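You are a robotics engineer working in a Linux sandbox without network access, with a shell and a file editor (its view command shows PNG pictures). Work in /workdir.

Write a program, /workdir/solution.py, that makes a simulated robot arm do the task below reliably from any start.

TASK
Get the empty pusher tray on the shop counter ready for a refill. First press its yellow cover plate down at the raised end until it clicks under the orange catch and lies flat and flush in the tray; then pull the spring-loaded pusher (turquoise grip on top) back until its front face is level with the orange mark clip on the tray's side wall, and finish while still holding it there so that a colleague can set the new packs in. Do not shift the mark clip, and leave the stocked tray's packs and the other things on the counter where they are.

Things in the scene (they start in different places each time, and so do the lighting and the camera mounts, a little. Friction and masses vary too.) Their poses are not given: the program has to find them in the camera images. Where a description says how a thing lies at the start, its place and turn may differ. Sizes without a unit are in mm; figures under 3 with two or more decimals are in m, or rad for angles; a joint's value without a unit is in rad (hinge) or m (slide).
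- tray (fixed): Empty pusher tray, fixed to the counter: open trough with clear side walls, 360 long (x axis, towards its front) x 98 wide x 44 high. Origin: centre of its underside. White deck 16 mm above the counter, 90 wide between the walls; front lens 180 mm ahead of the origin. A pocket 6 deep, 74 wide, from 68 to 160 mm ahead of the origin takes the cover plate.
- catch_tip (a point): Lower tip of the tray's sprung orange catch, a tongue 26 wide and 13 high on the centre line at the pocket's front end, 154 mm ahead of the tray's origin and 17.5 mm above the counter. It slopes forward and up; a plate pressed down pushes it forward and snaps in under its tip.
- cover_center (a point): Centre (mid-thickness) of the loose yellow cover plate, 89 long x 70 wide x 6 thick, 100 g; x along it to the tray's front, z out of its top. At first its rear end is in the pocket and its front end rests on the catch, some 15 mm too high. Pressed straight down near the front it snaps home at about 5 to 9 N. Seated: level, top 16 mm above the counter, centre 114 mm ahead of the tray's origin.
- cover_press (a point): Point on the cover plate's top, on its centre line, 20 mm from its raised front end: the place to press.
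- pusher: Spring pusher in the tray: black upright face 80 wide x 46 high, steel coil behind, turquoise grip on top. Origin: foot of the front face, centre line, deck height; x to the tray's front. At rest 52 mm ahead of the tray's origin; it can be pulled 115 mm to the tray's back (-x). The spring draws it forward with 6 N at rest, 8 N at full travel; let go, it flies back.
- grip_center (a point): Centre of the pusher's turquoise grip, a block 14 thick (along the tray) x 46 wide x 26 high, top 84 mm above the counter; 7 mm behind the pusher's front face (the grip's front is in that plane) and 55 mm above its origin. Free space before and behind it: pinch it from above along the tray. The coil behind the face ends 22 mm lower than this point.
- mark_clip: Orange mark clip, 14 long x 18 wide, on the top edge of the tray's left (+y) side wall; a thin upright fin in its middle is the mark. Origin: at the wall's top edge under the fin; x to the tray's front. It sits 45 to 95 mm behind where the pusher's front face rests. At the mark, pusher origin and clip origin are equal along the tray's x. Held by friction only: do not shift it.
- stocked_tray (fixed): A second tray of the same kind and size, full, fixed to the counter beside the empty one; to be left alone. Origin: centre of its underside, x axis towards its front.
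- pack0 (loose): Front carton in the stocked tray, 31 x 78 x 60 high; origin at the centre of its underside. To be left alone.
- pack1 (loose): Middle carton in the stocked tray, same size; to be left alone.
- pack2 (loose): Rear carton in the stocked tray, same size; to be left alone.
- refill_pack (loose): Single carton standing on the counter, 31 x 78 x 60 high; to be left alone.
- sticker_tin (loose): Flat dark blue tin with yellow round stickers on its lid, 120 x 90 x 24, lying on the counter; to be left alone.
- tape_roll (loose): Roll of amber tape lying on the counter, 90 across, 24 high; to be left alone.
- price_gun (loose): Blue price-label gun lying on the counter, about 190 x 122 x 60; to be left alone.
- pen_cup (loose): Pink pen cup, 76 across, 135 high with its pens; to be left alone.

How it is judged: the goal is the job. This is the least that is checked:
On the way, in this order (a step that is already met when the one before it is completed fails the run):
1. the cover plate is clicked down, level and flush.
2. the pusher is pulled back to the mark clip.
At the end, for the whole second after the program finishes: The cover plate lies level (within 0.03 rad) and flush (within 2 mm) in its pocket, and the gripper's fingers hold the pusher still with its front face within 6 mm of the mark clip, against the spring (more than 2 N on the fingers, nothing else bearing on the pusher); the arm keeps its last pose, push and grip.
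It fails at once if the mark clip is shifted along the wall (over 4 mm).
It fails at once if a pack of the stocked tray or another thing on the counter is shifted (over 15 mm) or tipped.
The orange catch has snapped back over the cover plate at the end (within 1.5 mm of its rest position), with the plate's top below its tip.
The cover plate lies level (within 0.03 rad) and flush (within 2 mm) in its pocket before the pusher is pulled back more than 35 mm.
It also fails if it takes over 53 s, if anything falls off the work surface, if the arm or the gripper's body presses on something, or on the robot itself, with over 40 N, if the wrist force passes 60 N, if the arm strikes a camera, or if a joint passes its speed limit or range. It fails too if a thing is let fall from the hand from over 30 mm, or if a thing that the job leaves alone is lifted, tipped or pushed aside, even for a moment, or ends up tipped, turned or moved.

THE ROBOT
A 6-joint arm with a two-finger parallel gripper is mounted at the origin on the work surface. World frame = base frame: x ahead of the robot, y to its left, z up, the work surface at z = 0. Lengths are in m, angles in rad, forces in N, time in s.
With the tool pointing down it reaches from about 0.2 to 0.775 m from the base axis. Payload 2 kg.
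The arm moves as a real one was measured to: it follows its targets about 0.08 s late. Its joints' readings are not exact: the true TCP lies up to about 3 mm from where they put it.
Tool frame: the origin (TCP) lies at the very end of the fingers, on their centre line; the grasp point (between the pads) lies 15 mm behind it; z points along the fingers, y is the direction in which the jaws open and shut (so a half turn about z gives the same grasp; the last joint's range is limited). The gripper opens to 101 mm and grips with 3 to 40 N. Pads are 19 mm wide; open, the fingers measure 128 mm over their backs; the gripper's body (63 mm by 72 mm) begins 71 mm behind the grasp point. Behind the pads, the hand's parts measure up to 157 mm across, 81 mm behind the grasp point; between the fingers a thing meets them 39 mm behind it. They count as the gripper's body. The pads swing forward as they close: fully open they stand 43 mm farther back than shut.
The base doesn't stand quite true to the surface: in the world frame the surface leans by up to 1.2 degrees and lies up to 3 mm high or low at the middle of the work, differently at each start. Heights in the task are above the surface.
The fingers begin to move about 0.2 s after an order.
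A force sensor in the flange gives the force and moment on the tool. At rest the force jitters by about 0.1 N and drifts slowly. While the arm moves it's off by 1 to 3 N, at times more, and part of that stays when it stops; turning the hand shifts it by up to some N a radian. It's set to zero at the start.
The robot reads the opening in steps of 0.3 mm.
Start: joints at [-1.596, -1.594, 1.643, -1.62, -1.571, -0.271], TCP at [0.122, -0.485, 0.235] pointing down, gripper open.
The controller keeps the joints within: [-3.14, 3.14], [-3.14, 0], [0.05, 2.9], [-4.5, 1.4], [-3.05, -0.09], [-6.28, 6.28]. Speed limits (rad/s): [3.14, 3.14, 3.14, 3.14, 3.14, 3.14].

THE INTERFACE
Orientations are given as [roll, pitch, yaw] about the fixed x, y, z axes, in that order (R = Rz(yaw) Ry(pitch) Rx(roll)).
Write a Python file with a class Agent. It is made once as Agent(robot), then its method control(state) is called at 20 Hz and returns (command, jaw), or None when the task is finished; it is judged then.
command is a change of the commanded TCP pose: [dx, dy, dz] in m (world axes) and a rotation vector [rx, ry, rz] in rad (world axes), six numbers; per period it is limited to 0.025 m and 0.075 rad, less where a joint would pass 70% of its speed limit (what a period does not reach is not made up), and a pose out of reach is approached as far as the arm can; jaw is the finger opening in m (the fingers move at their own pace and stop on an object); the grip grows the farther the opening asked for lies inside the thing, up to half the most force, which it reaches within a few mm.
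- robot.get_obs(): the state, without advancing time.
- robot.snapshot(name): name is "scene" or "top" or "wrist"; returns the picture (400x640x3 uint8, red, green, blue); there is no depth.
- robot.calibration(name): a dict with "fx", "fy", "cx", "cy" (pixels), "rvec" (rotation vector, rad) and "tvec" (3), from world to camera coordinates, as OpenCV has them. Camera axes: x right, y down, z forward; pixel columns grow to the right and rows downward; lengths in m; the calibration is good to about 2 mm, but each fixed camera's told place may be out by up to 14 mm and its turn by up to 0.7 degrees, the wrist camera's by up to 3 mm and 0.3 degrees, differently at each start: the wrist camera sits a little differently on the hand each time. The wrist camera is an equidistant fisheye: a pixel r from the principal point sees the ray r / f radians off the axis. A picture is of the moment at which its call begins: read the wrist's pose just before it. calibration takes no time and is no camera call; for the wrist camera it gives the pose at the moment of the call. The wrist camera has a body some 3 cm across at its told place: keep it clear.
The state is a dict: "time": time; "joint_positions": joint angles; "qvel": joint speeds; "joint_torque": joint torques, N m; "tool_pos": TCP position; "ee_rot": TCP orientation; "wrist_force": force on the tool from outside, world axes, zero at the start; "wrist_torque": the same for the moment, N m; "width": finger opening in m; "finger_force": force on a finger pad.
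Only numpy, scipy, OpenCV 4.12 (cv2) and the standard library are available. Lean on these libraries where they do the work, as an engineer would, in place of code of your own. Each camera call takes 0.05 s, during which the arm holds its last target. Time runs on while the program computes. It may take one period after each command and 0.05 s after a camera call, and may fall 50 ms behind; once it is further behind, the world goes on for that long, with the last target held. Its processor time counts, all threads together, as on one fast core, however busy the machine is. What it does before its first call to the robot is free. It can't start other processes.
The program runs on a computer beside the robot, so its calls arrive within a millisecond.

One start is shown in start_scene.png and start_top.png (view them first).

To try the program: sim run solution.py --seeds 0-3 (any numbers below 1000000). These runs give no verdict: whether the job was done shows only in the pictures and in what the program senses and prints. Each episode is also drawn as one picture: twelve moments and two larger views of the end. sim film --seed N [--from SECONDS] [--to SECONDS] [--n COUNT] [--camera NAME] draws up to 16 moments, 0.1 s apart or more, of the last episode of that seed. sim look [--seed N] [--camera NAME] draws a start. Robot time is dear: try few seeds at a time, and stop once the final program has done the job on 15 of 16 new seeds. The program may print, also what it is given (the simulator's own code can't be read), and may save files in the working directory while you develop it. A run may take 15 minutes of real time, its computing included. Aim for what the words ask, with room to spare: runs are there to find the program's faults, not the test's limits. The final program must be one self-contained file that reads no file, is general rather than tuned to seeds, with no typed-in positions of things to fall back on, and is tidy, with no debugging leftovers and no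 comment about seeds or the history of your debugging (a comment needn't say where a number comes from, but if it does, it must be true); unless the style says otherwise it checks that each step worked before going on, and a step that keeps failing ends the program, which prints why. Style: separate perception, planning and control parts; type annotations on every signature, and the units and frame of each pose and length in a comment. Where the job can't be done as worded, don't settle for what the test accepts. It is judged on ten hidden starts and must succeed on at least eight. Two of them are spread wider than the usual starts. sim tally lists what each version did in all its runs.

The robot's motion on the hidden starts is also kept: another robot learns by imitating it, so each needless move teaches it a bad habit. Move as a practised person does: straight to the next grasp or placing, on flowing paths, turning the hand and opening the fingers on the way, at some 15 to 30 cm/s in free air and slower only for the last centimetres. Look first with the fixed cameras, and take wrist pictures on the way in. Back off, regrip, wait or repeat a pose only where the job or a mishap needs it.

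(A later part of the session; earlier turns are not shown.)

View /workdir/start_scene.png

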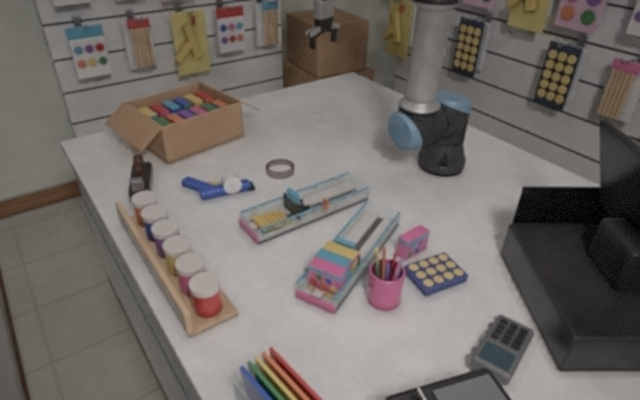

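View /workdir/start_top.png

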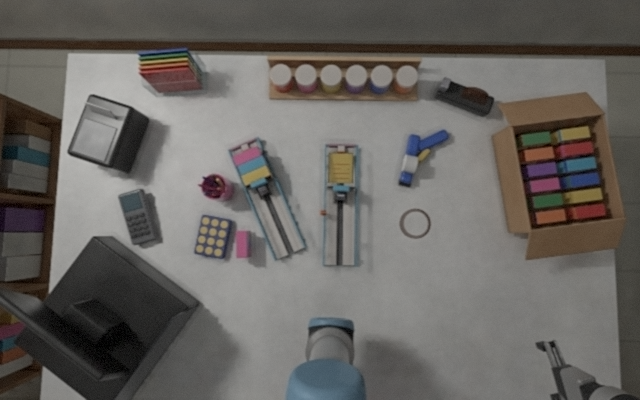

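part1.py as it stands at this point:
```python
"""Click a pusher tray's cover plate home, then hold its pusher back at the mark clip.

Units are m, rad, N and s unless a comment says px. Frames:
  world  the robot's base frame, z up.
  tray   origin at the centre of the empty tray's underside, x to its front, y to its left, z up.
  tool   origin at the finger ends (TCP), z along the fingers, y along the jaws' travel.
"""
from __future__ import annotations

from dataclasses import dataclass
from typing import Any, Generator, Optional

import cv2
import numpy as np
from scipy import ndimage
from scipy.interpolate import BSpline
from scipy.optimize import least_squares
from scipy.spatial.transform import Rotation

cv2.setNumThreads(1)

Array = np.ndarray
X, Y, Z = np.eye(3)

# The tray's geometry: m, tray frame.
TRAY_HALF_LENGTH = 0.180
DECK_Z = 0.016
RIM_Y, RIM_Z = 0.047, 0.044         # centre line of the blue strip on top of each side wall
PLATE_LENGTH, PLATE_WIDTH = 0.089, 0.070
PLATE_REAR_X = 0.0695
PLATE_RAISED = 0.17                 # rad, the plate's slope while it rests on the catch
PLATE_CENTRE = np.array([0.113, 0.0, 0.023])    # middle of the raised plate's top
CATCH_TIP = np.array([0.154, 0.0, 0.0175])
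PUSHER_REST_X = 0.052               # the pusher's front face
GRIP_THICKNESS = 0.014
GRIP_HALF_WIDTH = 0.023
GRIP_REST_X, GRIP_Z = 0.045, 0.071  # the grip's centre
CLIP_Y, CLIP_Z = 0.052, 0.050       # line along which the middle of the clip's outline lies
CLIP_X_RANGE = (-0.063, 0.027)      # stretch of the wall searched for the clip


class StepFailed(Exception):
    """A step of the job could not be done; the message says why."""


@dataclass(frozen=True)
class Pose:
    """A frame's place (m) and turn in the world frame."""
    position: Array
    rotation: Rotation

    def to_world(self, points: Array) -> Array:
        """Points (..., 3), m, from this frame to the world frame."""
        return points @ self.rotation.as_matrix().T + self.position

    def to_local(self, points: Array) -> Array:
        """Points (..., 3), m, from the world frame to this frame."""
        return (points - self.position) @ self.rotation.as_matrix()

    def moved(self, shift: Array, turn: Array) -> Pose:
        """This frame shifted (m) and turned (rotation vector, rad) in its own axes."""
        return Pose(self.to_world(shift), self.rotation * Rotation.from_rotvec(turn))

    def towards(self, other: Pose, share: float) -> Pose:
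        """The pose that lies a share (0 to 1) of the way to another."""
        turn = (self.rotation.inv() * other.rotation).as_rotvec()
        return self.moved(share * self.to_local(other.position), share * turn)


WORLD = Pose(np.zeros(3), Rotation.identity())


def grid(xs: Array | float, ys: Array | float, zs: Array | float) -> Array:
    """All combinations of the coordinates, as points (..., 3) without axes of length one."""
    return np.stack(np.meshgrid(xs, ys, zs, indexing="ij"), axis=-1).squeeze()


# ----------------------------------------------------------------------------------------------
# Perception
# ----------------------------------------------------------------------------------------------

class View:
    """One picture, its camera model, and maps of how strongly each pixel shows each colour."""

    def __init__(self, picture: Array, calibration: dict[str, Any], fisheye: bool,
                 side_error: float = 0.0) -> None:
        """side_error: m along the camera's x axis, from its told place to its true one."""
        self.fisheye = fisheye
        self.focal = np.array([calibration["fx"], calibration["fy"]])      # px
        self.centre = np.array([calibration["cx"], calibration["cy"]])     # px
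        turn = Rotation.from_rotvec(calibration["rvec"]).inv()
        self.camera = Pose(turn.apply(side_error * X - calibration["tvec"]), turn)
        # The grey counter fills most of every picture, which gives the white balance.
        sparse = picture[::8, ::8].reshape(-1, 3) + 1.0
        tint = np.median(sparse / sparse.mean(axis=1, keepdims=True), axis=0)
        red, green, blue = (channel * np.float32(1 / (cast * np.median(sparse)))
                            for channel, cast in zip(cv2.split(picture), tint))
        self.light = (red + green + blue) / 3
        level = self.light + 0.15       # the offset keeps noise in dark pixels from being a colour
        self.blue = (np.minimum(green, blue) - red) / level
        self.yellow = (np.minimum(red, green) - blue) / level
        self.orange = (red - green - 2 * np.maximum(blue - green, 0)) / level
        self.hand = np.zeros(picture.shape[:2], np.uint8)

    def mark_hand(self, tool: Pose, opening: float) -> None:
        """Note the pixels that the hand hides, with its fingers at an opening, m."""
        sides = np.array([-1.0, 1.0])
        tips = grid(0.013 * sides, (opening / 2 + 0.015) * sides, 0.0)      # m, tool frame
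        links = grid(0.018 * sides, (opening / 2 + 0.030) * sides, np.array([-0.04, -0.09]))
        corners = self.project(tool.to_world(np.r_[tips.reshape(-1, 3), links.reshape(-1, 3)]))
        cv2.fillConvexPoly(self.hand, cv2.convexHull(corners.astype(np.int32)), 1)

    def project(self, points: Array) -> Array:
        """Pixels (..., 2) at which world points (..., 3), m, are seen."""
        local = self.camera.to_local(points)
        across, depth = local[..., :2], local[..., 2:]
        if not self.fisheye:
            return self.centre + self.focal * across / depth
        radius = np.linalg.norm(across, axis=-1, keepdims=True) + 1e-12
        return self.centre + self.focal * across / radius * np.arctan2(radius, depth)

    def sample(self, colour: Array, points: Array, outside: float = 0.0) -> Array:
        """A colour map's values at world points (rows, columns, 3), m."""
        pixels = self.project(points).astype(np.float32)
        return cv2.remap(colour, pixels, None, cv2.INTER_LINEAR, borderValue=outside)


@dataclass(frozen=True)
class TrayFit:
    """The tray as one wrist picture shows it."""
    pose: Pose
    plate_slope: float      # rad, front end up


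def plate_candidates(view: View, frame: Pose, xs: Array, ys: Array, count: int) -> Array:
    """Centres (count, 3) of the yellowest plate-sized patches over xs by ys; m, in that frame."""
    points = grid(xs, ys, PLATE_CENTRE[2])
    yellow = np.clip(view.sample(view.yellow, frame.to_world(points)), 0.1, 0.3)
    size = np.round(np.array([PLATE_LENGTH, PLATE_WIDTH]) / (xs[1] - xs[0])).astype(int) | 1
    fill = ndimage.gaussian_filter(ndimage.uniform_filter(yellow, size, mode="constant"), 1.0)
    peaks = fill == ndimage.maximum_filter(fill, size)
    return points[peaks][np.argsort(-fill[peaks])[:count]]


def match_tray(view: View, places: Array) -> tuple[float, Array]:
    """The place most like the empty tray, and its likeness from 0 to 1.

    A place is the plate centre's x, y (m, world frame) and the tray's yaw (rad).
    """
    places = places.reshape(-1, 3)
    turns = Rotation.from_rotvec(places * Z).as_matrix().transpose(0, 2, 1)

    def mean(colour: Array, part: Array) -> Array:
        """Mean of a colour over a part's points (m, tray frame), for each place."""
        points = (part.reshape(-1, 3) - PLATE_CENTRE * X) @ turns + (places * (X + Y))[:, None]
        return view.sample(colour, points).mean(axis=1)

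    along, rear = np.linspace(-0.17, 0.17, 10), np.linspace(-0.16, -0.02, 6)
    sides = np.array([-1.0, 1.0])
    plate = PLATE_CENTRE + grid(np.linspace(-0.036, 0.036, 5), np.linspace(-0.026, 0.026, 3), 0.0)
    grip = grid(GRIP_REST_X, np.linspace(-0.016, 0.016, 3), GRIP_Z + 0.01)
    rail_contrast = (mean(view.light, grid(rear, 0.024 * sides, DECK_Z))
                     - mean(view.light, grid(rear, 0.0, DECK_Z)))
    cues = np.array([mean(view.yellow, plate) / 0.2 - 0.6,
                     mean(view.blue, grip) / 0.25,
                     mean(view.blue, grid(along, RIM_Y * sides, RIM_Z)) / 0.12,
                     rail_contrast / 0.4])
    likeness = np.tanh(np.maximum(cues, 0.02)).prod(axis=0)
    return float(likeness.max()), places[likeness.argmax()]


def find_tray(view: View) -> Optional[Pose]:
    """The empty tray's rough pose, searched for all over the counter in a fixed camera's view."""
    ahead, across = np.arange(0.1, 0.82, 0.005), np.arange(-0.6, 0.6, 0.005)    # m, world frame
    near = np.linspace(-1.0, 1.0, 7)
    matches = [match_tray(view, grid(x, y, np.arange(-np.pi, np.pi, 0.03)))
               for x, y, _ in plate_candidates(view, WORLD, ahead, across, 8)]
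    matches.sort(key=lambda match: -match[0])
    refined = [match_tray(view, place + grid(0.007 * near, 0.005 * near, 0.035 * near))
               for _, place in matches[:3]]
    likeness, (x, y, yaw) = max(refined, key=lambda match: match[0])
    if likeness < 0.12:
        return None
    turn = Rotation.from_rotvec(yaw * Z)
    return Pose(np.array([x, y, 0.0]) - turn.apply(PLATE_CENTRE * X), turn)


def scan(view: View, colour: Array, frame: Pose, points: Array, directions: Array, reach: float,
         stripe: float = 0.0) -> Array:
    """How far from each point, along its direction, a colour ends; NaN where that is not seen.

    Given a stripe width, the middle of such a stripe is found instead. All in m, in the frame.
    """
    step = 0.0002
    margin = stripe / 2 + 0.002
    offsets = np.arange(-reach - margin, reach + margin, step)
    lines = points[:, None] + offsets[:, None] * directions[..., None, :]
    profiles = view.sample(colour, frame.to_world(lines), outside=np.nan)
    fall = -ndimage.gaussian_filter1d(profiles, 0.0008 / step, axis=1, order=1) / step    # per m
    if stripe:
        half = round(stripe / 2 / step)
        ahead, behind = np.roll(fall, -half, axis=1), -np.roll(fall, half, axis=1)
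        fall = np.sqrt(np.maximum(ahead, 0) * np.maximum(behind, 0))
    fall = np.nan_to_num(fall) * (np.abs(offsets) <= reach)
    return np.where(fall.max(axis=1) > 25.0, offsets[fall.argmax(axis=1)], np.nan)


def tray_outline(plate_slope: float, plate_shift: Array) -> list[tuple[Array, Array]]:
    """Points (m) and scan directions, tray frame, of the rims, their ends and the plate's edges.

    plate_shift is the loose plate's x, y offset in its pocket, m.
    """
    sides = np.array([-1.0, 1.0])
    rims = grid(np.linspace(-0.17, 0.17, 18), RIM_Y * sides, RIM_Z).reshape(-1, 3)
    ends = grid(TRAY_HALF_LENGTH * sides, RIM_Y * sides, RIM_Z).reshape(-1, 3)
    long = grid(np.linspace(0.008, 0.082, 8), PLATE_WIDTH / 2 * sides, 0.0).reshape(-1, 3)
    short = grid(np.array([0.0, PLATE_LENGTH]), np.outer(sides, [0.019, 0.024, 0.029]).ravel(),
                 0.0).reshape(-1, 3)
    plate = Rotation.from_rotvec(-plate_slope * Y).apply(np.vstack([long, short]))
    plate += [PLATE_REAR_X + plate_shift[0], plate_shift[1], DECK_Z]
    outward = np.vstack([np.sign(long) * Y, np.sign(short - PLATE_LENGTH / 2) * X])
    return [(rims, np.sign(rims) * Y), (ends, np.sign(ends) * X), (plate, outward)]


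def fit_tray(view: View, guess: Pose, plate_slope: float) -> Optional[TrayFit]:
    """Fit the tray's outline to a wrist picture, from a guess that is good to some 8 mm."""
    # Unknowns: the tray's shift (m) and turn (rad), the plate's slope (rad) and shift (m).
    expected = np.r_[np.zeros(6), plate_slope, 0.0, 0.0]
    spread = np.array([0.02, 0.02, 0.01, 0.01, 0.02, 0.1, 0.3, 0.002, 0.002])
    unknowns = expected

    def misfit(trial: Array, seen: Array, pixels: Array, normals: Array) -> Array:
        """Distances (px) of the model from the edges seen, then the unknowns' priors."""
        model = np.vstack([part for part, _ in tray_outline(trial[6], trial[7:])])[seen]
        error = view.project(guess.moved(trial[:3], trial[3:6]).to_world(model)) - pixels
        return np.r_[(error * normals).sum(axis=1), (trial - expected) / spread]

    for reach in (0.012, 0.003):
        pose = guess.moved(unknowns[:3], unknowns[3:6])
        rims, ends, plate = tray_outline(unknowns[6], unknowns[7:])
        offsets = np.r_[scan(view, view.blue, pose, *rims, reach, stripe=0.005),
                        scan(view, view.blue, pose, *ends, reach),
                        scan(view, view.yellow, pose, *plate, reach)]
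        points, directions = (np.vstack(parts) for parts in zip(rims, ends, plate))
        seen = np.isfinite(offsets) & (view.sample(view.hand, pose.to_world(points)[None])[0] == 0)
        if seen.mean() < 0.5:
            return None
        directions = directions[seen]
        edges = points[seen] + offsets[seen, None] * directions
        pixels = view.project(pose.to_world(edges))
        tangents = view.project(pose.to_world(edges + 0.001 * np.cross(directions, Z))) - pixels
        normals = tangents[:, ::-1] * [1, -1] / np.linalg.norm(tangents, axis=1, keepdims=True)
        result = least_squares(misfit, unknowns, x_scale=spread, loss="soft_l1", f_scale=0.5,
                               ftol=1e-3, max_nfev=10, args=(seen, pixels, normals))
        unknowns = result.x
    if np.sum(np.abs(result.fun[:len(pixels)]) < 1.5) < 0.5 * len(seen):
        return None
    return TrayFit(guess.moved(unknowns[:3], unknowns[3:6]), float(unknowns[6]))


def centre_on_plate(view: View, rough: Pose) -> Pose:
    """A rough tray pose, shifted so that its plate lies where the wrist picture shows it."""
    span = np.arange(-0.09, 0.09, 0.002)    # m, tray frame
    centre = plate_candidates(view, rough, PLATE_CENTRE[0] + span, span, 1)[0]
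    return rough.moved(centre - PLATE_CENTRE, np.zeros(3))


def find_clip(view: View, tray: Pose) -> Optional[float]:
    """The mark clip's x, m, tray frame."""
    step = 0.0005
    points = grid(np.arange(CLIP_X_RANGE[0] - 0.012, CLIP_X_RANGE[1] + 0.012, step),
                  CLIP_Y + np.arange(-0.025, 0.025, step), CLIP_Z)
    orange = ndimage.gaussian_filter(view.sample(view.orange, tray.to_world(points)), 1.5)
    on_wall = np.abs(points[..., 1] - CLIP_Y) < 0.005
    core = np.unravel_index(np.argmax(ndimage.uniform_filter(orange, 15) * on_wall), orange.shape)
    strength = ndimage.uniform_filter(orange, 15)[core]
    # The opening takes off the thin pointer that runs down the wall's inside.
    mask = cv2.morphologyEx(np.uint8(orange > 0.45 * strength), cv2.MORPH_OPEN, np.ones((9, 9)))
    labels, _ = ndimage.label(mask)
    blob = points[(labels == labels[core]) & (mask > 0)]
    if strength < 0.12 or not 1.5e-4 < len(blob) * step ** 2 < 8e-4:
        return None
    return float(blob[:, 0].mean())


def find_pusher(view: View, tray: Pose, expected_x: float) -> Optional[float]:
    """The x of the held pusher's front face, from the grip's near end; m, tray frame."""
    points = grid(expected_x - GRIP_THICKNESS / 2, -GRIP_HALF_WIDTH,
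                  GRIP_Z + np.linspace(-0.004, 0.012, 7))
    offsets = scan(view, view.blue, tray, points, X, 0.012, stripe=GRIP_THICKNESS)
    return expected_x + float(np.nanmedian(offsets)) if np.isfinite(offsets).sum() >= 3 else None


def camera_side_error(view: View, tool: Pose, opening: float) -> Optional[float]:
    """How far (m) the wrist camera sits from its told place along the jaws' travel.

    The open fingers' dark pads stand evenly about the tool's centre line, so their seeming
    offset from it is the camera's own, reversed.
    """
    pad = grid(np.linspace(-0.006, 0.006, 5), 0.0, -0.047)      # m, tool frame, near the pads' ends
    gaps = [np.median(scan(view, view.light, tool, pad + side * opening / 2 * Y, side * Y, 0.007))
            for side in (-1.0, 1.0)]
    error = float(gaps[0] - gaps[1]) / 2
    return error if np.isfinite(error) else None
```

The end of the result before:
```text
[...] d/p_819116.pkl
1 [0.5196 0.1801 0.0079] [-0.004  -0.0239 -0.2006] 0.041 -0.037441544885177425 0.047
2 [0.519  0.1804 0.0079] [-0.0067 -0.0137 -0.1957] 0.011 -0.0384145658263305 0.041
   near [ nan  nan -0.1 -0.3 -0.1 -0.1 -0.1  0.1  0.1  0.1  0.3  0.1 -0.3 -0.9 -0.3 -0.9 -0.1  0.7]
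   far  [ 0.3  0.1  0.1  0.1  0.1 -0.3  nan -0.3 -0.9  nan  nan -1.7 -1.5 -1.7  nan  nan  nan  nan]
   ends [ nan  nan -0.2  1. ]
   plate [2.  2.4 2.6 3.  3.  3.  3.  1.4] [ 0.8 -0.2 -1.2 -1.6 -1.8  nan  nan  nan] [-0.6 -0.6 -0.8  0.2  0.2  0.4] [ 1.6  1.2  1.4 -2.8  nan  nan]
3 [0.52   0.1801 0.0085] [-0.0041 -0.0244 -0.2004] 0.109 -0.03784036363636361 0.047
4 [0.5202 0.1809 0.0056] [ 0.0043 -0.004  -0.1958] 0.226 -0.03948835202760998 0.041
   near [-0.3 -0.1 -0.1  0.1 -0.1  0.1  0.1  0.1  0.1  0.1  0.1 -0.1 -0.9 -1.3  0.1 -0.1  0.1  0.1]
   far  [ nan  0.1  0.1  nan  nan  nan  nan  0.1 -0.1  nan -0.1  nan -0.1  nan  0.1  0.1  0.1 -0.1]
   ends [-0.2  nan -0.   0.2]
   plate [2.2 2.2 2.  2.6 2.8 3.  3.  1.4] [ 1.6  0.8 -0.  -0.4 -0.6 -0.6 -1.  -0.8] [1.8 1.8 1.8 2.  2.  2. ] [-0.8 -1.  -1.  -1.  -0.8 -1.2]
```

```bash
cd /workdir; python3 - <<'E'
s=open('part1.py').read()
a=s.index('@dataclass(frozen=True)\nclass TrayFit');b=s.index('def plate_candidates')
s=s[:a]+s[b:]
a=s.index('def tray_outline');b=s.index('def centre_on_plate')
s=s[:a]+'''def fit_tray(view: View, guess: Pose) -> Optional[Pose]:
    """The tray's pose from its edges in a wrist picture, given a guess good to some 8 mm."""
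    # Edge points (m, tray frame), the directions across them, and how far each is trusted.
    rims = grid(np.linspace(-0.17, 0.17, 24), RIM_Y * SIDES, RIM_Z).reshape(-1, 3)
    ends = grid(TRAY_HALF_LENGTH * SIDES, RIM_Y * SIDES, WALL_Z).reshape(-1, 3)
    heel = grid(PLATE_REAR_X, np.linspace(-0.027, 0.027, 6), DECK_Z)
    points = np.r_[rims, ends, heel]
    directions = np.r_[np.ones_like(rims) * Y, np.sign(ends) * X, np.ones_like(heel) * -X]
    weights = np.repeat([1.0, 1.5, 0.25], [len(rims), len(ends), len(heel)])
    spread = np.array([0.02, 0.02, 0.01, 0.01, 0.02, 0.1])      # of the shift (m) and turn (rad)

    def misfit(move: Array, seen: Array, pixels: Array, normals: Array) -> Array:
        """Weighted distances (px) of the moved model from the edges seen, then the move's prior."""
        error = view.project(guess.moved(move[:3], move[3:]).to_world(points[seen])) - pixels
        return np.r_[(error * normals).sum(axis=1) * weights[seen], move / spread]

    move, pose = np.zeros(6), guess
    for reach in (0.012, 0.004):
        offsets = np.r_[scan(view, view.blue, pose, rims, Y, reach, stripe=0.005),
                        scan(view, view.blue, pose, ends, np.sign(ends) * X, reach),
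                        scan(view, view.yellow, pose, heel, -X, reach)]
        seen = np.isfinite(offsets) & ~view.hidden(pose.to_world(points))
        if seen[:len(rims)].mean() < 0.5 or seen[len(rims):].sum() < 2:
            return None
        edges = (points + offsets[:, None] * directions)[seen]
        pixels = view.project(pose.to_world(edges))
        along = view.project(pose.to_world(edges + 0.001 * np.cross(directions[seen], Z))) - pixels
        normals = along[:, ::-1] * SIDES / np.linalg.norm(along, axis=1, keepdims=True)
        result = least_squares(misfit, move, x_scale=spread, loss="soft_l1", f_scale=0.5,
                               ftol=1e-3, max_nfev=12, args=(seen, pixels, normals))
        move = result.x
        pose = guess.moved(move[:3], move[3:])
    return pose if np.mean(np.abs(result.fun) < 1.5) > 0.75 else None


def plate_slope(view: View, tray: Pose) -> Optional[float]:
    """The cover plate's slope (rad, front end up), from its long edge nearest the camera.

    The camera looks across the tray, so a rising edge seems to run sideways over the deck.
    """
    points = grid(PLATE_REAR_X + np.linspace(0.008, 0.080, 16), -PLATE_WIDTH / 2, DECK_Z)
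    offsets = scan(view, view.yellow * view.light, tray, points, -Y, 0.008)
    seen = np.isfinite(offsets)
    if seen.sum() < 8:
        return None
    sight = tray.to_local(view.camera.position) - points[0]
    return float(theilslopes(offsets[seen], points[seen, 0]).slope * sight[2] / sight[1])


'''+s[b:]
s=s.replace('''    def project(self''','''    def hidden(self, points: Array) -> Array:
        """Which of the world points (n, 3), m, lie behind the hand."""
        return self.sample(self.hand, points[None])[0] > 0

    def project(self''')
s=s.replace("        sides = np.array([-1.0, 1.0])\n","").replace("    sides = np.array([-1.0, 1.0])\n","").replace("* sides","* SIDES")
s=s.replace("X, Y, Z = np.eye(3)\n","X, Y, Z = np.eye(3)\nSIDES = np.array([-1.0, 1.0])\n")
s=s.replace("RIM_Y, RIM_Z = 0.047, 0.044 ","WALL_Z = 0.044\nRIM_Y, RIM_Z = 0.047, 0.043 ").replace("PLATE_REAR_X = 0.0695","PLATE_REAR_X = 0.0685")
s=s.replace("import Rotation\n","import Rotation\nfrom scipy.stats import theilslopes\n")
open('part1.py','w').write(s)
E
cat > t2.py <<'E'
from part1 import *
import pickle,glob,time
np.set_printoptions(precision=4,suppress=True,linewidth=220)
for f in sorted(glob.glob('d/p_*')):
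    top,O,th,out=pickle.load(open(f,'rb'));g=find_tray(View(top[1],top[0],False));print(f)
    for k in (1,2,3,4):
        st=out[k][2];tool=Pose(st['tool_pos'],Rotation.from_euler('xyz',st['ee_rot']))
        t=time.time();v=View(out[k][1],out[k][0],True);v.mark_hand(tool,st['width']);r=fit_tray(v,centre_on_plate(v,g))
        print(k,r.position,r.rotation.as_rotvec(),r.to_world(np.array([.13,0,0])),round(plate_slope(v,r),3),find_clip(v,r),round(find_pusher(v,r,.052),4),round(time.time()-t,3))
E
python3 t2.py
```

```text
d/p_235072.pkl
1 [ 0.5409 -0.1765  0.0024] [-0.0028  0.0067  0.1761] [ 0.6689 -0.1537  0.0015] -0.0 0.006575577326802035 0.0546 0.02
2 [ 0.5407 -0.1764  0.0015] [-0.004   0.0133  0.1772] [ 0.6687 -0.1535 -0.0002] -0.019 0.005415730337078725 0.0546 0.016
3 [ 0.5408 -0.1764  0.0015] [-0.0017  0.0128  0.1778] [ 0.6687 -0.1534 -0.0002] -0.0 0.005820543565147955 0.0546 0.017
4 [ 0.5405 -0.1764  0.0011] [0.     0.0128 0.1761] [ 0.6685 -0.1537 -0.0005] 0.885 None 0.0526 0.016
d/p_430852.pkl
1 [ 0.4899  0.0405 -0.0006] [ 0.0108 -0.0006 -0.1677] [ 0.618   0.0188 -0.0006] -0.0 -0.026194263363754855 0.0536 0.02
2 [0.4898 0.0397 0.0008] [ 0.0037  0.     -0.1679] [0.618  0.018  0.0007] -0.036 -0.026689097103918185 0.0552 0.02
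3 [0.4901 0.0395 0.0008] [ 0.0125 -0.0058 -0.1707] [0.6182 0.0174 0.0014] -0.007 -0.02569009135628949 0.0532 0.019
4 [0.4903 0.0393 0.0002] [ 0.0125 -0.0012 -0.1692] [0.6184 0.0174 0.0002] -0.0 -0.025509426229508154 0.0514 0.015
d/p_819116.pkl
1 [0.5198 0.1816 0.0055] [ 0.0022 -0.0062 -0.1948] [0.6473 0.1564 0.0063] -0.0 -0.03903022932592075 0.0552 0.018
2 [0.519  0.1815 0.0061] [ 0.001   0.005  -0.1902] [0.6467 0.1569 0.0055] -0.026 -0.03944422196796335 0.0532 0.016
3 [0.5203 0.1808 0.0071] [ 0.0042 -0.0117 -0.1973] [0.6477 0.1554 0.0085] -0.0 -0.03876889214966982 0.0556 0.016
4 [0.5201 0.1812 0.0059] [ 0.0069 -0.0062 -0.1963] [0.6476 0.1559 0.0066] -0.033 -0.039071735395188975 0.0516 0.018
```

```bash
cd /workdir; cat > part2.py <<'E'


# ----------------------------------------------------------------------------------------------
# Planning: TCP paths (n, 3) in m in the tray frame, one point for each control period
# ----------------------------------------------------------------------------------------------

PERIOD = 0.05                   # s
FREE_SPEED = 0.28               # m/s
PULL_SPEED = 0.12               # m/s
PRESS_SPEED = 0.015             # m/s
ACCELERATION = 0.6              # m/s^2
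GRIP_OPENING = 0.040            # m
# TCP places, m, tray frame. At PRESS_X the shut fingers stay some 9 mm clear of the catch.
PRESS_X = 0.132
OVER_PLATE = np.array([PRESS_X, 0.0, 0.035])
AT_GRIP = np.array([GRIP_REST_X, 0.0, 0.059])


def timed_path(corners: list[Array], top_speed: float, end_speed: float = 0.0) -> Array:
    """A spline that rounds the corners (m), as fast as speed (m/s) and acceleration allow."""
    degree = min(3, len(corners) - 1)
    knots = np.r_[np.zeros(degree), np.linspace(0, 1, len(corners) - degree + 1), np.ones(degree)]
    spline, u = BSpline(knots, np.array(corners), degree), np.linspace(0, 1, 300)
    points, tangent = spline(u), spline(u, 1)
    arc = np.r_[0.0, np.cumsum(np.linalg.norm(np.diff(points, axis=0), axis=1))]
    radius = (np.linalg.norm(tangent, axis=1) ** 3
              / (np.linalg.norm(np.cross(tangent, spline(u, 2)), axis=1) + 1e-15))
    speed = np.sqrt(np.min([ACCELERATION * 2 * arc, ACCELERATION * 1.5 * radius,
                            ACCELERATION * (arc[-1] - arc) + end_speed ** 2], axis=0))
    speed = np.minimum(speed, top_speed)
    times = np.r_[0.0, np.cumsum(2 * np.diff(arc) / (speed[1:] + speed[:-1]))]
    ticks = np.linspace(0, times[-1], int(np.ceil(times[-1] / PERIOD)) + 1)[1:]
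    return spline(np.interp(ticks, times, u))


def path_to_plate(start: Array) -> Array:
    """High over the things on the counter, then curving down onto the plate."""
    above = np.array([PRESS_X, 0.0, 0.19])
    lead_in = above + 0.1 * (start - above) / np.linalg.norm(start - above)
    corners = [start, lead_in, above - 0.01 * Z, OVER_PLATE + 0.07 * Z, OVER_PLATE]
    return timed_path(corners, FREE_SPEED, PRESS_SPEED)


def path_back_to_plate(start: Array) -> Array:
    """From just above the tray down onto the plate for another press."""
    return timed_path([start, OVER_PLATE + 0.03 * Z, OVER_PLATE], FREE_SPEED, PRESS_SPEED)


def path_to_grip(start: Array) -> Array:
    """Up from the plate, in an arch over the pusher, and down astride its grip."""
    top = 0.112     # m, height of the arch's corners
    corners = [start, np.array([start[0], 0.0, 0.075]), np.array([start[0] - 0.012, 0.0, top]),
               np.array([GRIP_REST_X, 0.0, top]), np.array([GRIP_REST_X, 0.0, 0.092]), AT_GRIP]
    return timed_path(corners, FREE_SPEED)


def tool_turn(tray: Pose) -> Rotation:
    """The tool's world orientation: fingers down, jaws along the tray, camera on its right side."""
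    front = tray.rotation.apply(X)
    return Rotation.from_euler("xyz", [np.pi, 0.0, np.arctan2(front[1], front[0]) - np.pi / 2])


# ----------------------------------------------------------------------------------------------
# Control
# ----------------------------------------------------------------------------------------------

Command = tuple[Array, float]       # TCP shift (m) and turn (rad) in world axes; opening (m)
Steps = Generator[Command, None, None]

TRIES = 3
LOOK_HEIGHTS = (0.16, 0.10)         # m, TCP heights of the wrist pictures on the way in
SEAT_FORCE = 14.0                   # N, more than the click takes
MARK_TOLERANCE = 0.0015             # m


class Agent:
    """Runs the job one control period at a time."""

    def __init__(self, robot: Any) -> None:
        self.robot = robot
        self.state = robot.get_obs()
        self.target = self.tool()                   # commanded tool pose
        self.jaw = float(self.state["width"])       # commanded opening, m
        self.tray = WORLD                           # best estimate of the tray's pose
        self.frame = WORLD                          # follows it smoothly; paths run in this frame
        self.clip_sightings: list[float] = []       # the clip's x, m, tray frame
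        self.steps = self.job()

    def control(self, state: dict[str, Any]) -> Optional[Command]:
        self.state = state
        try:
            return next(self.steps, None)
        except StepFailed as reason:
            print(f"Stopped: {reason}.")
            return None

    def job(self) -> Steps:
        yield from self.locate()
        yield from self.approach()
        yield from self.seat_plate()
        yield from self.pinch_grip()
        yield from self.pull_to_mark()

    # Sensing and moving

    def tool(self) -> Pose:
        return Pose(np.array(self.state["tool_pos"]),
                    Rotation.from_euler("xyz", self.state["ee_rot"]))

    def here(self) -> Array:
        """The commanded TCP place, m, tray frame."""
        return self.frame.to_local(self.target.position)

    def force(self) -> Array:
        """The force on the tool, N, tray axes."""
        return self.tray.rotation.inv().apply(self.state["wrist_force"])

    def wrist_view(self) -> View:
        self.state = self.robot.get_obs()
        calibration = self.robot.calibration("wrist")
        view = View(self.robot.snapshot("wrist"), calibration, True, self.side_error)
        view.mark_hand(self.tool(), self.state["width"])
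        return view

    def step_to(self, point: Array, turn: Optional[Rotation] = None) -> Command:
        """The command for a TCP place (m, tray frame) and a world orientation."""
        self.frame = self.frame.towards(self.tray, 0.25)
        last = self.target
        self.target = Pose(self.frame.to_world(point),
                           tool_turn(self.frame) if turn is None else turn)
        return np.r_[self.target.position - last.position,
                     (self.target.rotation * last.rotation.inv()).as_rotvec()], self.jaw

    def follow(self, path: Array) -> Steps:
        for point in path:
            yield self.step_to(point)

    def hold(self, periods: int) -> Steps:
        for _ in range(periods):
            yield np.zeros(6), self.jaw

    def survey(self, view: View, guess: Pose) -> bool:
        """Update the tray's pose and the clip's place from a wrist picture, if it shows the tray."""
        tray = fit_tray(view, guess)
        if tray is None:
            return False
        self.tray = tray
        clip_x = find_clip(view, tray)
        if clip_x is not None:
            self.clip_sightings.append(clip_x)
        return True

    # The steps of the job

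    def locate(self) -> Steps:
        """Find the tray from above, and the wrist camera's offset from the open fingers."""
        self.side_error = 0.0
        self.side_error = camera_side_error(self.wrist_view(), self.tool(), self.jaw) or 0.0
        for _ in range(TRIES):
            tray = find_tray(View(self.robot.snapshot("top"), self.robot.calibration("top"), False))
            if tray is not None:
                self.tray = self.frame = tray
                return
            yield from self.hold(1)
        raise StepFailed("the top camera does not show the empty tray")

    def approach(self) -> Steps:
        """Fly to the plate, turning and shutting the hand and taking wrist pictures on the way."""
        path = path_to_plate(self.here())
        looks = [int(np.argmax(path[:, 2] < height)) for height in LOOK_HEIGHTS]
        start, end = self.target, Pose(self.target.position, tool_turn(self.tray))
        self.jaw = 0.0
        for count, point in enumerate(path[:looks[0]], 1):
            share = (1 - np.cos(np.pi * count / looks[0])) / 2
            yield self.step_to(point, start.towards(end, share).rotation)
        for leg in np.split(path, looks)[1:]:
            for _ in range(TRIES):
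                view = self.wrist_view()
                if self.survey(view, centre_on_plate(view, self.tray)):
                    break
                yield from self.hold(2)
            else:
                raise StepFailed("the wrist camera does not show the tray's edges")
            yield from self.follow(leg)

    def press(self, force: float) -> Steps:
        """Go down until the plate bears a force, N."""
        unloaded = self.force()[2]
        while (load := self.force()[2] - unloaded) < force:
            if self.here()[2] < DECK_Z - 0.012:
                raise StepFailed("the fingers met nothing firm where the plate should be")
            yield self.step_to(self.here() - PRESS_SPEED * PERIOD * Z)

    def seat_plate(self) -> Steps:
        """Press the plate home and leave for the grip, checking the plate on the way up."""
        yield from self.press(SEAT_FORCE)
        path = path_to_grip(self.here())
        lift, rise, rest = np.split(path, [np.argmax(path[:, 2] > z) for z in (0.025, 0.085)])
        yield from self.follow(lift)
        self.jaw = GRIP_OPENING
        yield from self.follow(rise)
        view = self.wrist_view()
        self.survey(view, self.tray)
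        yield from self.follow(rest)

    def holds_grip(self) -> bool:
        return (abs(self.state["width"] - GRIP_THICKNESS) < 0.003
                and self.state["finger_force"] > 10.0)

    def pinch_grip(self) -> Steps:
        self.jaw = 0.0
        for _ in range(40):
            yield from self.hold(1)
            if self.holds_grip():
                return
        raise StepFailed("the fingers did not close on the pusher's grip")

    def pull_to_mark(self) -> Steps:
        mark_x = float(np.median(self.clip_sightings))
        yield from self.follow(timed_path([self.here(), self.here() + (mark_x - PUSHER_REST_X) * X], PULL_SPEED))
        yield from self.hold(3)
        view = self.wrist_view()
        tray = fit_tray(view, self.tray)
        print(self.clip_sightings, tray, self.tray, find_pusher(view, tray or self.tray, mark_x))
E
cat part1.py part2.py > solution.py
cat > devtail.py <<'E'

import pickle as _p
_Base=Agent
class Agent(_Base):
    def __init__(s,r):
        s.log=[];s.pics=[]
        class W:
            def __getattr__(w,n): return getattr(r,n)
            def snapshot(w,n):
                st=r.get_obs();c=r.calibration(n);im=r.snapshot(n)
                s.pics.append((n,c,im,st,s.tray.position,s.tray.rotation.as_rotvec(),s.side_error));return im
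        super().__init__(W())
    def control(s,st):
        c=super().control(st)
        g=s.steps.gi_yieldfrom
        s.log.append((st['time'],g.__name__ if g else '',s.tray.to_local(s.target.position),s.tray.to_local(st['tool_pos']),s.force(),st['width'],st['finger_force'],st['tool_pos']))
        if c is None:
            k=int(abs([p for p in s.pics if p[0]=='top'][0][1]['tvec'][0])*1e9)%1000000
            _p.dump((s.log,s.pics),open(f'/workdir/d/r_{k}.pkl','wb'));print('log',k,np.round(s.clip_sightings,4))
        return c
E
cat solution.py devtail.py > dev.py; sim run dev.py --seeds 0-1
cat > lg.py <<'E'
import pickle,sys,numpy as np
np.set_printoptions(precision=1,suppress=True,linewidth=200)
L,P=pickle.load(open(f'd/r_{sys.argv[1]}.pkl','rb'))
for l in L:
    if l[0]>float(sys.argv[2]): print(f'{l[0]:.2f}',l[1][:5],l[2]*1e3,l[3]*1e3,l[4],round(l[5]*1e3,1),round(l[6],1))
E
python3 lg.py 235072 2.2
```

```text
seed 0: ran (10.35 s)
  peaks (forces smoothed over 0.04 s; joint_speed as a share of its limit): {'wrist_N': 19.59, 'joint_speed': 0.29}
  printed:
    [-0.03799548069022183, -0.037660218978102164, -0.039616499112950884] Pose(position=array([0.51980307, 0.18125882, 0.00631495]), rotation=Rotation.from_matrix(array([[ 0.98094163,  0.19424502, -0.00473126],
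                                [-0.19427293,  0.98092662, -0.00640253],
                                [ 0.00339736,  0.00719966,  0.99996831]]))) Pose(position=array([0.51987616, 0.18113649, 0.00659456]), rotation=Rotation.from_matrix(array([[ 9.81455109e-01,  1.91691196e-01, -5.95584149e-04],
                                [-1.91691371e-01,  9.81455223e-01, -2.51280665e-04],
                                [ 5.36370883e-04,  3.60789035e-04,  9.99999791e-01]]))) -0.03839548069022196
    log 819116 [-0.038  -0.0377 -0.0396]
seed 1: ran (9.25 s)
  peaks (forces smoothed over 0.04 s; joint_speed as a share of its limit): {'wrist_N': 18.96, 'joint_speed': 0.2}
  printed:
    [0.006107266435986233, 0.005604437643458376, 0.00545330969267147] Pose(position=array([ 0.53800551, -0.17689733,  0.00099667]), rotation=Rotation.from_matrix(array([[ 0.98437402, -0.17564965,  0.01244934],
                                [ 0.17559389,  0.98444762,  0.00544713],
                                [-0.01321251, -0.00317599,  0.99990767]]))) Pose(position=array([ 0.53817154, -0.17713635,  0.0018246 ]), rotation=Rotation.from_matrix(array([[ 0.98399845, -0.17759259,  0.01441945],
                                [ 0.17748117,  0.98408591,  0.00868023],
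                                [-0.01573152, -0.00598215,  0.99985836]]))) 0.00520443764345825
    log 235072 [0.0061 0.0056 0.0055]
seed 0 drawn, picture: /workdir/pics/film_20_0.png
seed 1 drawn, picture: /workdir/pics/film_20_1.png
2 run
2.25 appro [ 45.7 -36.8 188.5] [ 13.8 -50.6 193.4] [ 1.2  0.5 -0.6] -0.0 0.0
2.30 appro [ 58.4 -31.4 186.1] [ 26.5 -45.2 191.6] [0.7 0.2 0.4] -0.0 0.0
2.35 appro [ 71.  -26.  183.4] [ 39.3 -39.7 189.6] [-0.   0.4  0.5] -0.0 0.0
2.40 appro [ 83.4 -20.7 179.9] [ 52.  -34.3 187.4] [-0.2 -0.8  1.3] -0.0 0.0
2.45 appro [ 95.4 -15.6 175.2] [ 64.7 -28.9 184.8] [-0.6 -0.9  0.5] -0.0 0.0
2.50 appro [104.5 -11.7 169.6] [ 77.2 -23.6 181.6] [0.4 0.6 0.5] -0.0 0.0
2.55 appro [112.2  -8.5 162.1] [ 89.2 -18.5 177.5] [ 0.7  0.8 -0. ] -0.0 0.0
2.60 appro [112.5  10.2 153.2] [ 91.1   7.1 172.3] [0.1 1.1 1. ] -0.0 0.0
2.70 appro [119.1   8.3 142.2] [103.3  12.4 162.2] [-2.   1.1  1.9] -0.0 0.0
2.75 appro [123.7   6.8 130.4] [109.4  11.1 157. ] [-0.4  0.1  3.3] -0.0 0.0
2.80 appro [126.6   5.5 118.9] [116.    9.2 147.9] [ 0.1 -0.1  2.4] -0.0 0.0
2.85 appro [128.5   4.3 108.1] [121.2   7.6 136.5] [ 1.1 -0.3  0.6] -0.0 0.0
2.90 appro [129.5   3.2  98.1] [124.5   6.  124.9] [-0.1  0.7 -0.1] -0.0 0.0
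3.00 appro [130.3   2.5  88.7] [127.5   4.5 108.1] [-1.2  0.2  0.9] -0.0 0.0
3.05 appro [130.9   1.9  80. ] [129.1   3.5 102. ] [-0.1 -0.8  1.2] -0.0 0.0
3.10 appro [131.2   1.5  72.1] [130.    2.7  93.5] [-0.2  0.   0.2] -0.0 0.0
3.15 appro [131.5   1.1  65. ] [130.6   2.2  84.5] [0.4 0.2 0.5] -0.0 0.0
3.20 appro [131.6   0.9  58.6] [131.    1.8  76.2] [ 1.  -0.  -0.6] -0.0 0.0
3.25 appro [131.7   0.7  53. ] [131.3   1.4  68.6] [ 0.9  0.6 -0.9] -0.0 0.0
3.30 appro [131.8   0.5  48.1] [131.5   1.1  62. ] [-0.4  0.2 -0.3] -0.0 0.0
3.35 appro [131.9   0.4  44. ] [131.6   0.8  55.9] [-0.9 -0.5 -0.3] -0.0 0.0
3.40 appro [131.9   0.3  40.6] [131.7   0.6  50.6] [-0.  -0.4  0.4] -0.0 0.0
3.45 appro [131.9   0.2  38. ] [131.7   0.5  46.1] [-0.1  0.5  0.5] -0.0 0.0
3.50 appro [131.9   0.2  36.2] [131.8   0.4  42.4] [ 0.2  0.5 -0.8] -0.0 0.0
3.55 appro [132.    0.1  35. ] [131.8   0.3  39.4] [ 0.5  0.6 -0.5] -0.0 0.0
3.60 seat_ [132.    0.1  34.3] [131.9   0.2  37.2] [ 0.3  0.  -0.7] -0.0 0.0
3.65 seat_ [132.    0.1  33.5] [131.9   0.2  35.6] [-0.1  0.1 -0.5] -0.0 0.0
3.70 seat_ [132.    0.1  32.8] [131.9   0.1  34.6] [-0.1  0.  -0.4] -0.0 0.0
3.75 seat_ [132.   0.  32.] [131.9   0.1  33.8] [ 0.6  0.3 -0.1] -0.0 0.0
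3.80 seat_ [132.    0.   31.3] [132.    0.1  33.1] [ 0.3  0.6 -0.1] -0.0 0.0
3.85 seat_ [132.    0.   30.5] [132.    0.   32.4] [ 0.1  0.7 -0.1] -0.0 0.0
3.90 seat_ [132.    0.   29.8] [132.    0.   31.6] [-0.5  0.5  0.5] -0.0 0.0
3.95 seat_ [132.   0.  29.] [132.    0.   30.9] [-0.2  0.1  0.1] -0.0 0.0
4.00 seat_ [132.    0.   28.3] [132.    0.   30.1] [-0.2  0.5  0.2] -0.0 0.0
4.05 seat_ [132.    0.   27.5] [132.    0.   29.4] [-0.3  0.6  0.3] -0.0 0.0
4.10 seat_ [132.    0.   26.8] [132.    0.   28.6] [-0.2  0.5 -0.3] -0.0 0.0
4.15 seat_ [132.   0.  26.] [132.    0.   27.9] [0.1 0.2 0.3] -0.0 0.0
4.20 seat_ [132.    0.   25.3] [132.    0.   27.1] [-0.3 -0.1  0.7] -0.0 0.3
4.25 seat_ [132.    0.   24.5] [132.1  -0.1  26.6] [-1.3  0.6  4.9] -0.0 2.5
4.30 seat_ [132.    0.   23.8] [132.2  -0.1  26. ] [-1.2  1.1  5.4] -0.0 2.5
4.35 seat_ [132.   0.  23.] [132.2  -0.1  25.4] [-1.2  1.4  5.6] -0.0 2.6
4.40 seat_ [132.    0.   22.3] [132.3  -0.1  24.7] [-0.8  1.1  5.8] -0.0 2.7
4.45 seat_ [132.    0.   21.5] [132.4  -0.1  24. ] [-0.6  0.7  5.6] 0.0 2.7
4.50 seat_ [132.    0.   20.8] [132.4  -0.1  23.2] [0.3 0.9 6.2] 0.0 2.7
4.55 seat_ [132.   0.  20.] [132.5  -0.1  22.5] [0.7 1.2 6. ] 0.0 2.8
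4.60 seat_ [132.    0.   19.3] [132.5  -0.1  21.8] [-0.1 -0.4  1.2] 0.0 0.0
4.65 seat_ [132.    0.   18.5] [132.2  -0.   20.7] [ 1.1 -0.5  1.9] 0.0 0.6
4.70 seat_ [132.    0.   17.8] [132.3  -0.   19.9] [ 1.1 -0.1  1.5] 0.0 0.6
4.75 seat_ [132.   0.  17.] [132.3  -0.   19.1] [1.7 0.6 2. ] 0.0 0.7
4.80 seat_ [132.    0.   16.3] [132.3  -0.   18.4] [1.8 0.6 2.2] 0.0 0.7
4.85 seat_ [132.    0.   15.5] [132.3  -0.   17.7] [2.2 0.2 2.4] 0.0 0.8
4.90 seat_ [132.    0.   14.8] [132.2  -0.   16.9] [-0.  -0.1  0.9] 0.0 0.0
4.95 seat_ [132.   0.  14.] [132.1  -0.   16. ] [-2.6  2.2 11.9] 0.0 5.7
5.00 seat_ [132.    0.   15.1] [132.3  -0.1  16. ] [-5.2  2.9 18.2] 0.0 8.9
5.05 seat_ [132.    0.   16.9] [132.5  -0.3  15.9] [-5.2  3.3 19.5] 0.0 9.5
5.10 seat_ [132.    0.   20.4] [132.4  -0.2  16.2] [-1.1  1.   6.1] 0.0 3.0
5.15 seat_ [131.9   0.   25.4] [132.1  -0.   16.8] [ 0.1  0.1 -0.2] 0.0 0.0
5.20 seat_ [131.8   0.   31.8] [131.8   0.1  19. ] [ 0.   0.4 -0.9] -0.0 0.0
5.25 seat_ [131.5   0.   39.6] [131.8   0.2  23. ] [-0.1  0.7 -2.1] -0.0 0.0
5.30 seat_ [131.1   0.   48.8] [131.7   0.1  28.6] [-0.5 -0.3 -0.7] -0.0 0.0
5.35 seat_ [130.2   0.   59.4] [131.5   0.1  35.7] [-0.4 -1.1 -1.1] -0.0 0.0
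5.40 seat_ [128.5   0.   71.4] [131.1   0.   44.2] [-0.3 -0.6 -1.4] 5.1 0.0
5.45 seat_ [125.3   0.   83.6] [130.4   0.1  54.1] [ 0.6 -0.1 -1.5] 11.4 0.0
5.50 seat_ [121.5  -0.   92. ] [129.4   0.1  64.8] [ 0.3 -0.6 -0.7] 17.6 0.0
5.60 seat_ [116.3  -0.   98.4] [126.3  -0.3  82.8] [ 0.6  1.  -0.9] 30.4 0.0
5.65 seat_ [109.3  -0.  103.4] [123.    0.   88.3] [ 1.4  0.4 -1.9] 36.6 0.0
5.70 seat_ [ 99.7  -0.  107.3] [118.5   0.   94.8] [ 0.5 -0.3 -0.4] 39.8 0.0
5.75 seat_ [ 88.7  -0.  109.6] [112.5  -0.1 100.6] [ 2.   1.3 -0.1] 40.0 0.0
5.80 seat_ [ 78.1  -0.  110.3] [104.2  -0.1 105.1] [ 1.5  0.  -0. ] 40.0 0.0
5.85 seat_ [ 68.2  -0.  109.6] [ 94.2  -0.2 108.2] [ 0.3 -0.1  0.4] 40.0 0.0
5.90 seat_ [ 59.3  -0.  107.6] [ 83.7  -0.2 109.8] [-0.5  0.9  0.5] 40.0 0.0
5.95 seat_ [ 53.   -0.  104.5] [ 73.5  -0.2 109.9] [-1.   0.6 -0.1] 40.0 0.0
6.00 seat_ [ 49.2  -0.  100.5] [ 64.3  -0.2 108.6] [-1.8 -0.8  1.1] 40.0 0.0
6.05 seat_ [46.8 -0.  94.4] [ 56.9  -0.2 106.1] [-0.4 -0.6  1.4] 40.0 0.0
6.10 seat_ [45.7 -0.  87.7] [ 51.8  -0.2 102.6] [-0.9  0.6  0.9] 40.0 0.0
6.15 seat_ [45.3 -0.  81.7] [48.6 -0.2 97.5] [-0.4  0.4  0.9] 40.0 0.0
6.20 seat_ [45.1 -0.  76.4] [46.7 -0.2 91.3] [-0.9  1.1  0.8] 40.0 0.0
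6.25 seat_ [45.   0.  71.8] [45.7 -0.1 85.1] [-0.2  0.9  0.7] 40.0 0.0
6.30 seat_ [45.   0.  67.9] [45.2 -0.  79.3] [ 0.1  0.1 -0.5] 40.0 0.0
6.35 seat_ [45.   0.  64.7] [45.   0.  74.3] [-0.7 -0.2 -0.6] 40.0 0.0
6.40 seat_ [45.   0.  62.2] [45.  0. 70.] [-0.2  0.8  0.6] 40.0 0.0
6.45 seat_ [45.   0.  60.5] [44.9  0.1 66.4] [ 0.4  0.  -0.2] 40.0 0.0
6.50 seat_ [45.   0.  59.6] [44.9  0.1 63.5] [ 0.3 -0.5 -0.2] 40.0 0.0
6.55 seat_ [45.  0. 59.] [45.   0.  61.5] [0.4 0.8 0.2] 40.0 0.0
6.60 pinch [45.  0. 59.] [44.9  0.1 60.1] [ 0.3  0.3 -0.2] 40.0 0.0
6.65 pinch [45.  0. 59.] [44.9  0.1 59.3] [0.2 0.2 0.2] 40.0 0.0
6.70 pinch [45.  0. 59.] [44.9  0.  59. ] [-0.1  0.1  0.5] 40.0 0.0
6.75 pinch [45.  0. 59.] [45.  0. 59.] [0.2 0.4 0.6] 40.0 0.0
6.80 pinch [45.  0. 59.] [45.  0. 59.] [0.1 0.4 0.3] 40.0 0.0
6.85 pinch [45.  0. 59.] [45.  0. 59.] [0.2 0.3 0.5] 34.9 0.0
6.90 pinch [45.  0. 59.] [45.  0. 59.] [0.1 0.3 0.4] 28.7 0.0
6.95 pinch [45.  0. 59.] [45. -0. 59.] [0.2 0.4 0.3] 22.2 0.0
7.00 pinch [45.  0. 59.] [45. -0. 59.] [0.1 0.4 0.4] 15.9 0.0
7.05 pull_ [44.3  0.  59. ] [45.2 -0.  59.2] [1.7 0.4 2.3] 13.3 19.1
7.10 pull_ [42.1  0.  59. ] [45.2 -0.  59.2] [2.8 0.2 1.3] 13.3 18.8
7.15 pull_ [38.5  0.  59. ] [44.9 -0.  59.2] [ 7.1 -0.2 -1.1] 13.3 18.7
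7.20 pull_ [33.5  0.  59. ] [43.5  0.  59.2] [ 7.1 -0.4 -1.8] 13.3 18.8
7.25 pull_ [27.6  0.  59. ] [40.6  0.  59.1] [ 7.5 -0.4 -1.9] 13.3 18.9
7.30 pull_ [21.7  0.  59. ] [36.4  0.1 59.1] [ 7.7 -1.  -2.6] 13.3 18.9
7.35 pull_ [16.3  0.  59. ] [31.1  0.1 59.1] [ 6.9 -0.9 -2.3] 13.3 18.9
7.40 pull_ [11.6  0.  59. ] [25.4  0.1 59.1] [ 7.7 -0.7 -3. ] 13.3 18.8
7.45 pull_ [ 7.6  0.  59. ] [19.8  0.1 59.1] [ 7.8 -0.2 -2.7] 13.3 18.7
7.50 pull_ [ 4.4  0.  59. ] [14.8  0.1 59.1] [ 7.4 -0.5 -2.9] 13.3 18.6
7.55 pull_ [ 1.9  0.  59. ] [10.4  0.1 59.1] [ 7.  -0.9 -4. ] 13.3 18.6
7.60 pull_ [ 0.  0. 59.] [ 6.8  0.1 59. ] [ 7.5 -0.2 -4.4] 13.3 18.6
7.65 pull_ [-1.  0. 59.] [ 3.9  0.1 59. ] [ 7.2 -1.  -4. ] 13.3 18.5
7.70 pull_ [-1.4  0.  59. ] [ 1.7  0.1 59. ] [ 7.3 -0.6 -3.8] 13.3 18.5
7.75 pull_ [-1.4  0.  59. ] [ 0.3  0.1 59. ] [ 7.1 -1.  -3.2] 13.3 18.5
7.80 pull_ [-1.4  0.  59. ] [-0.5  0.1 59.1] [ 7.1 -0.4 -2.5] 13.3 18.6
7.85 pull_ [-1.4  0.  59. ] [-0.7  0.1 59.1] [ 7.3 -0.2 -3. ] 13.3 18.6
7.90  [-1.4  0.  59. ] [-0.8  0.1 59.1] [ 7.4 -0.4 -2.9] 13.3 18.6
```

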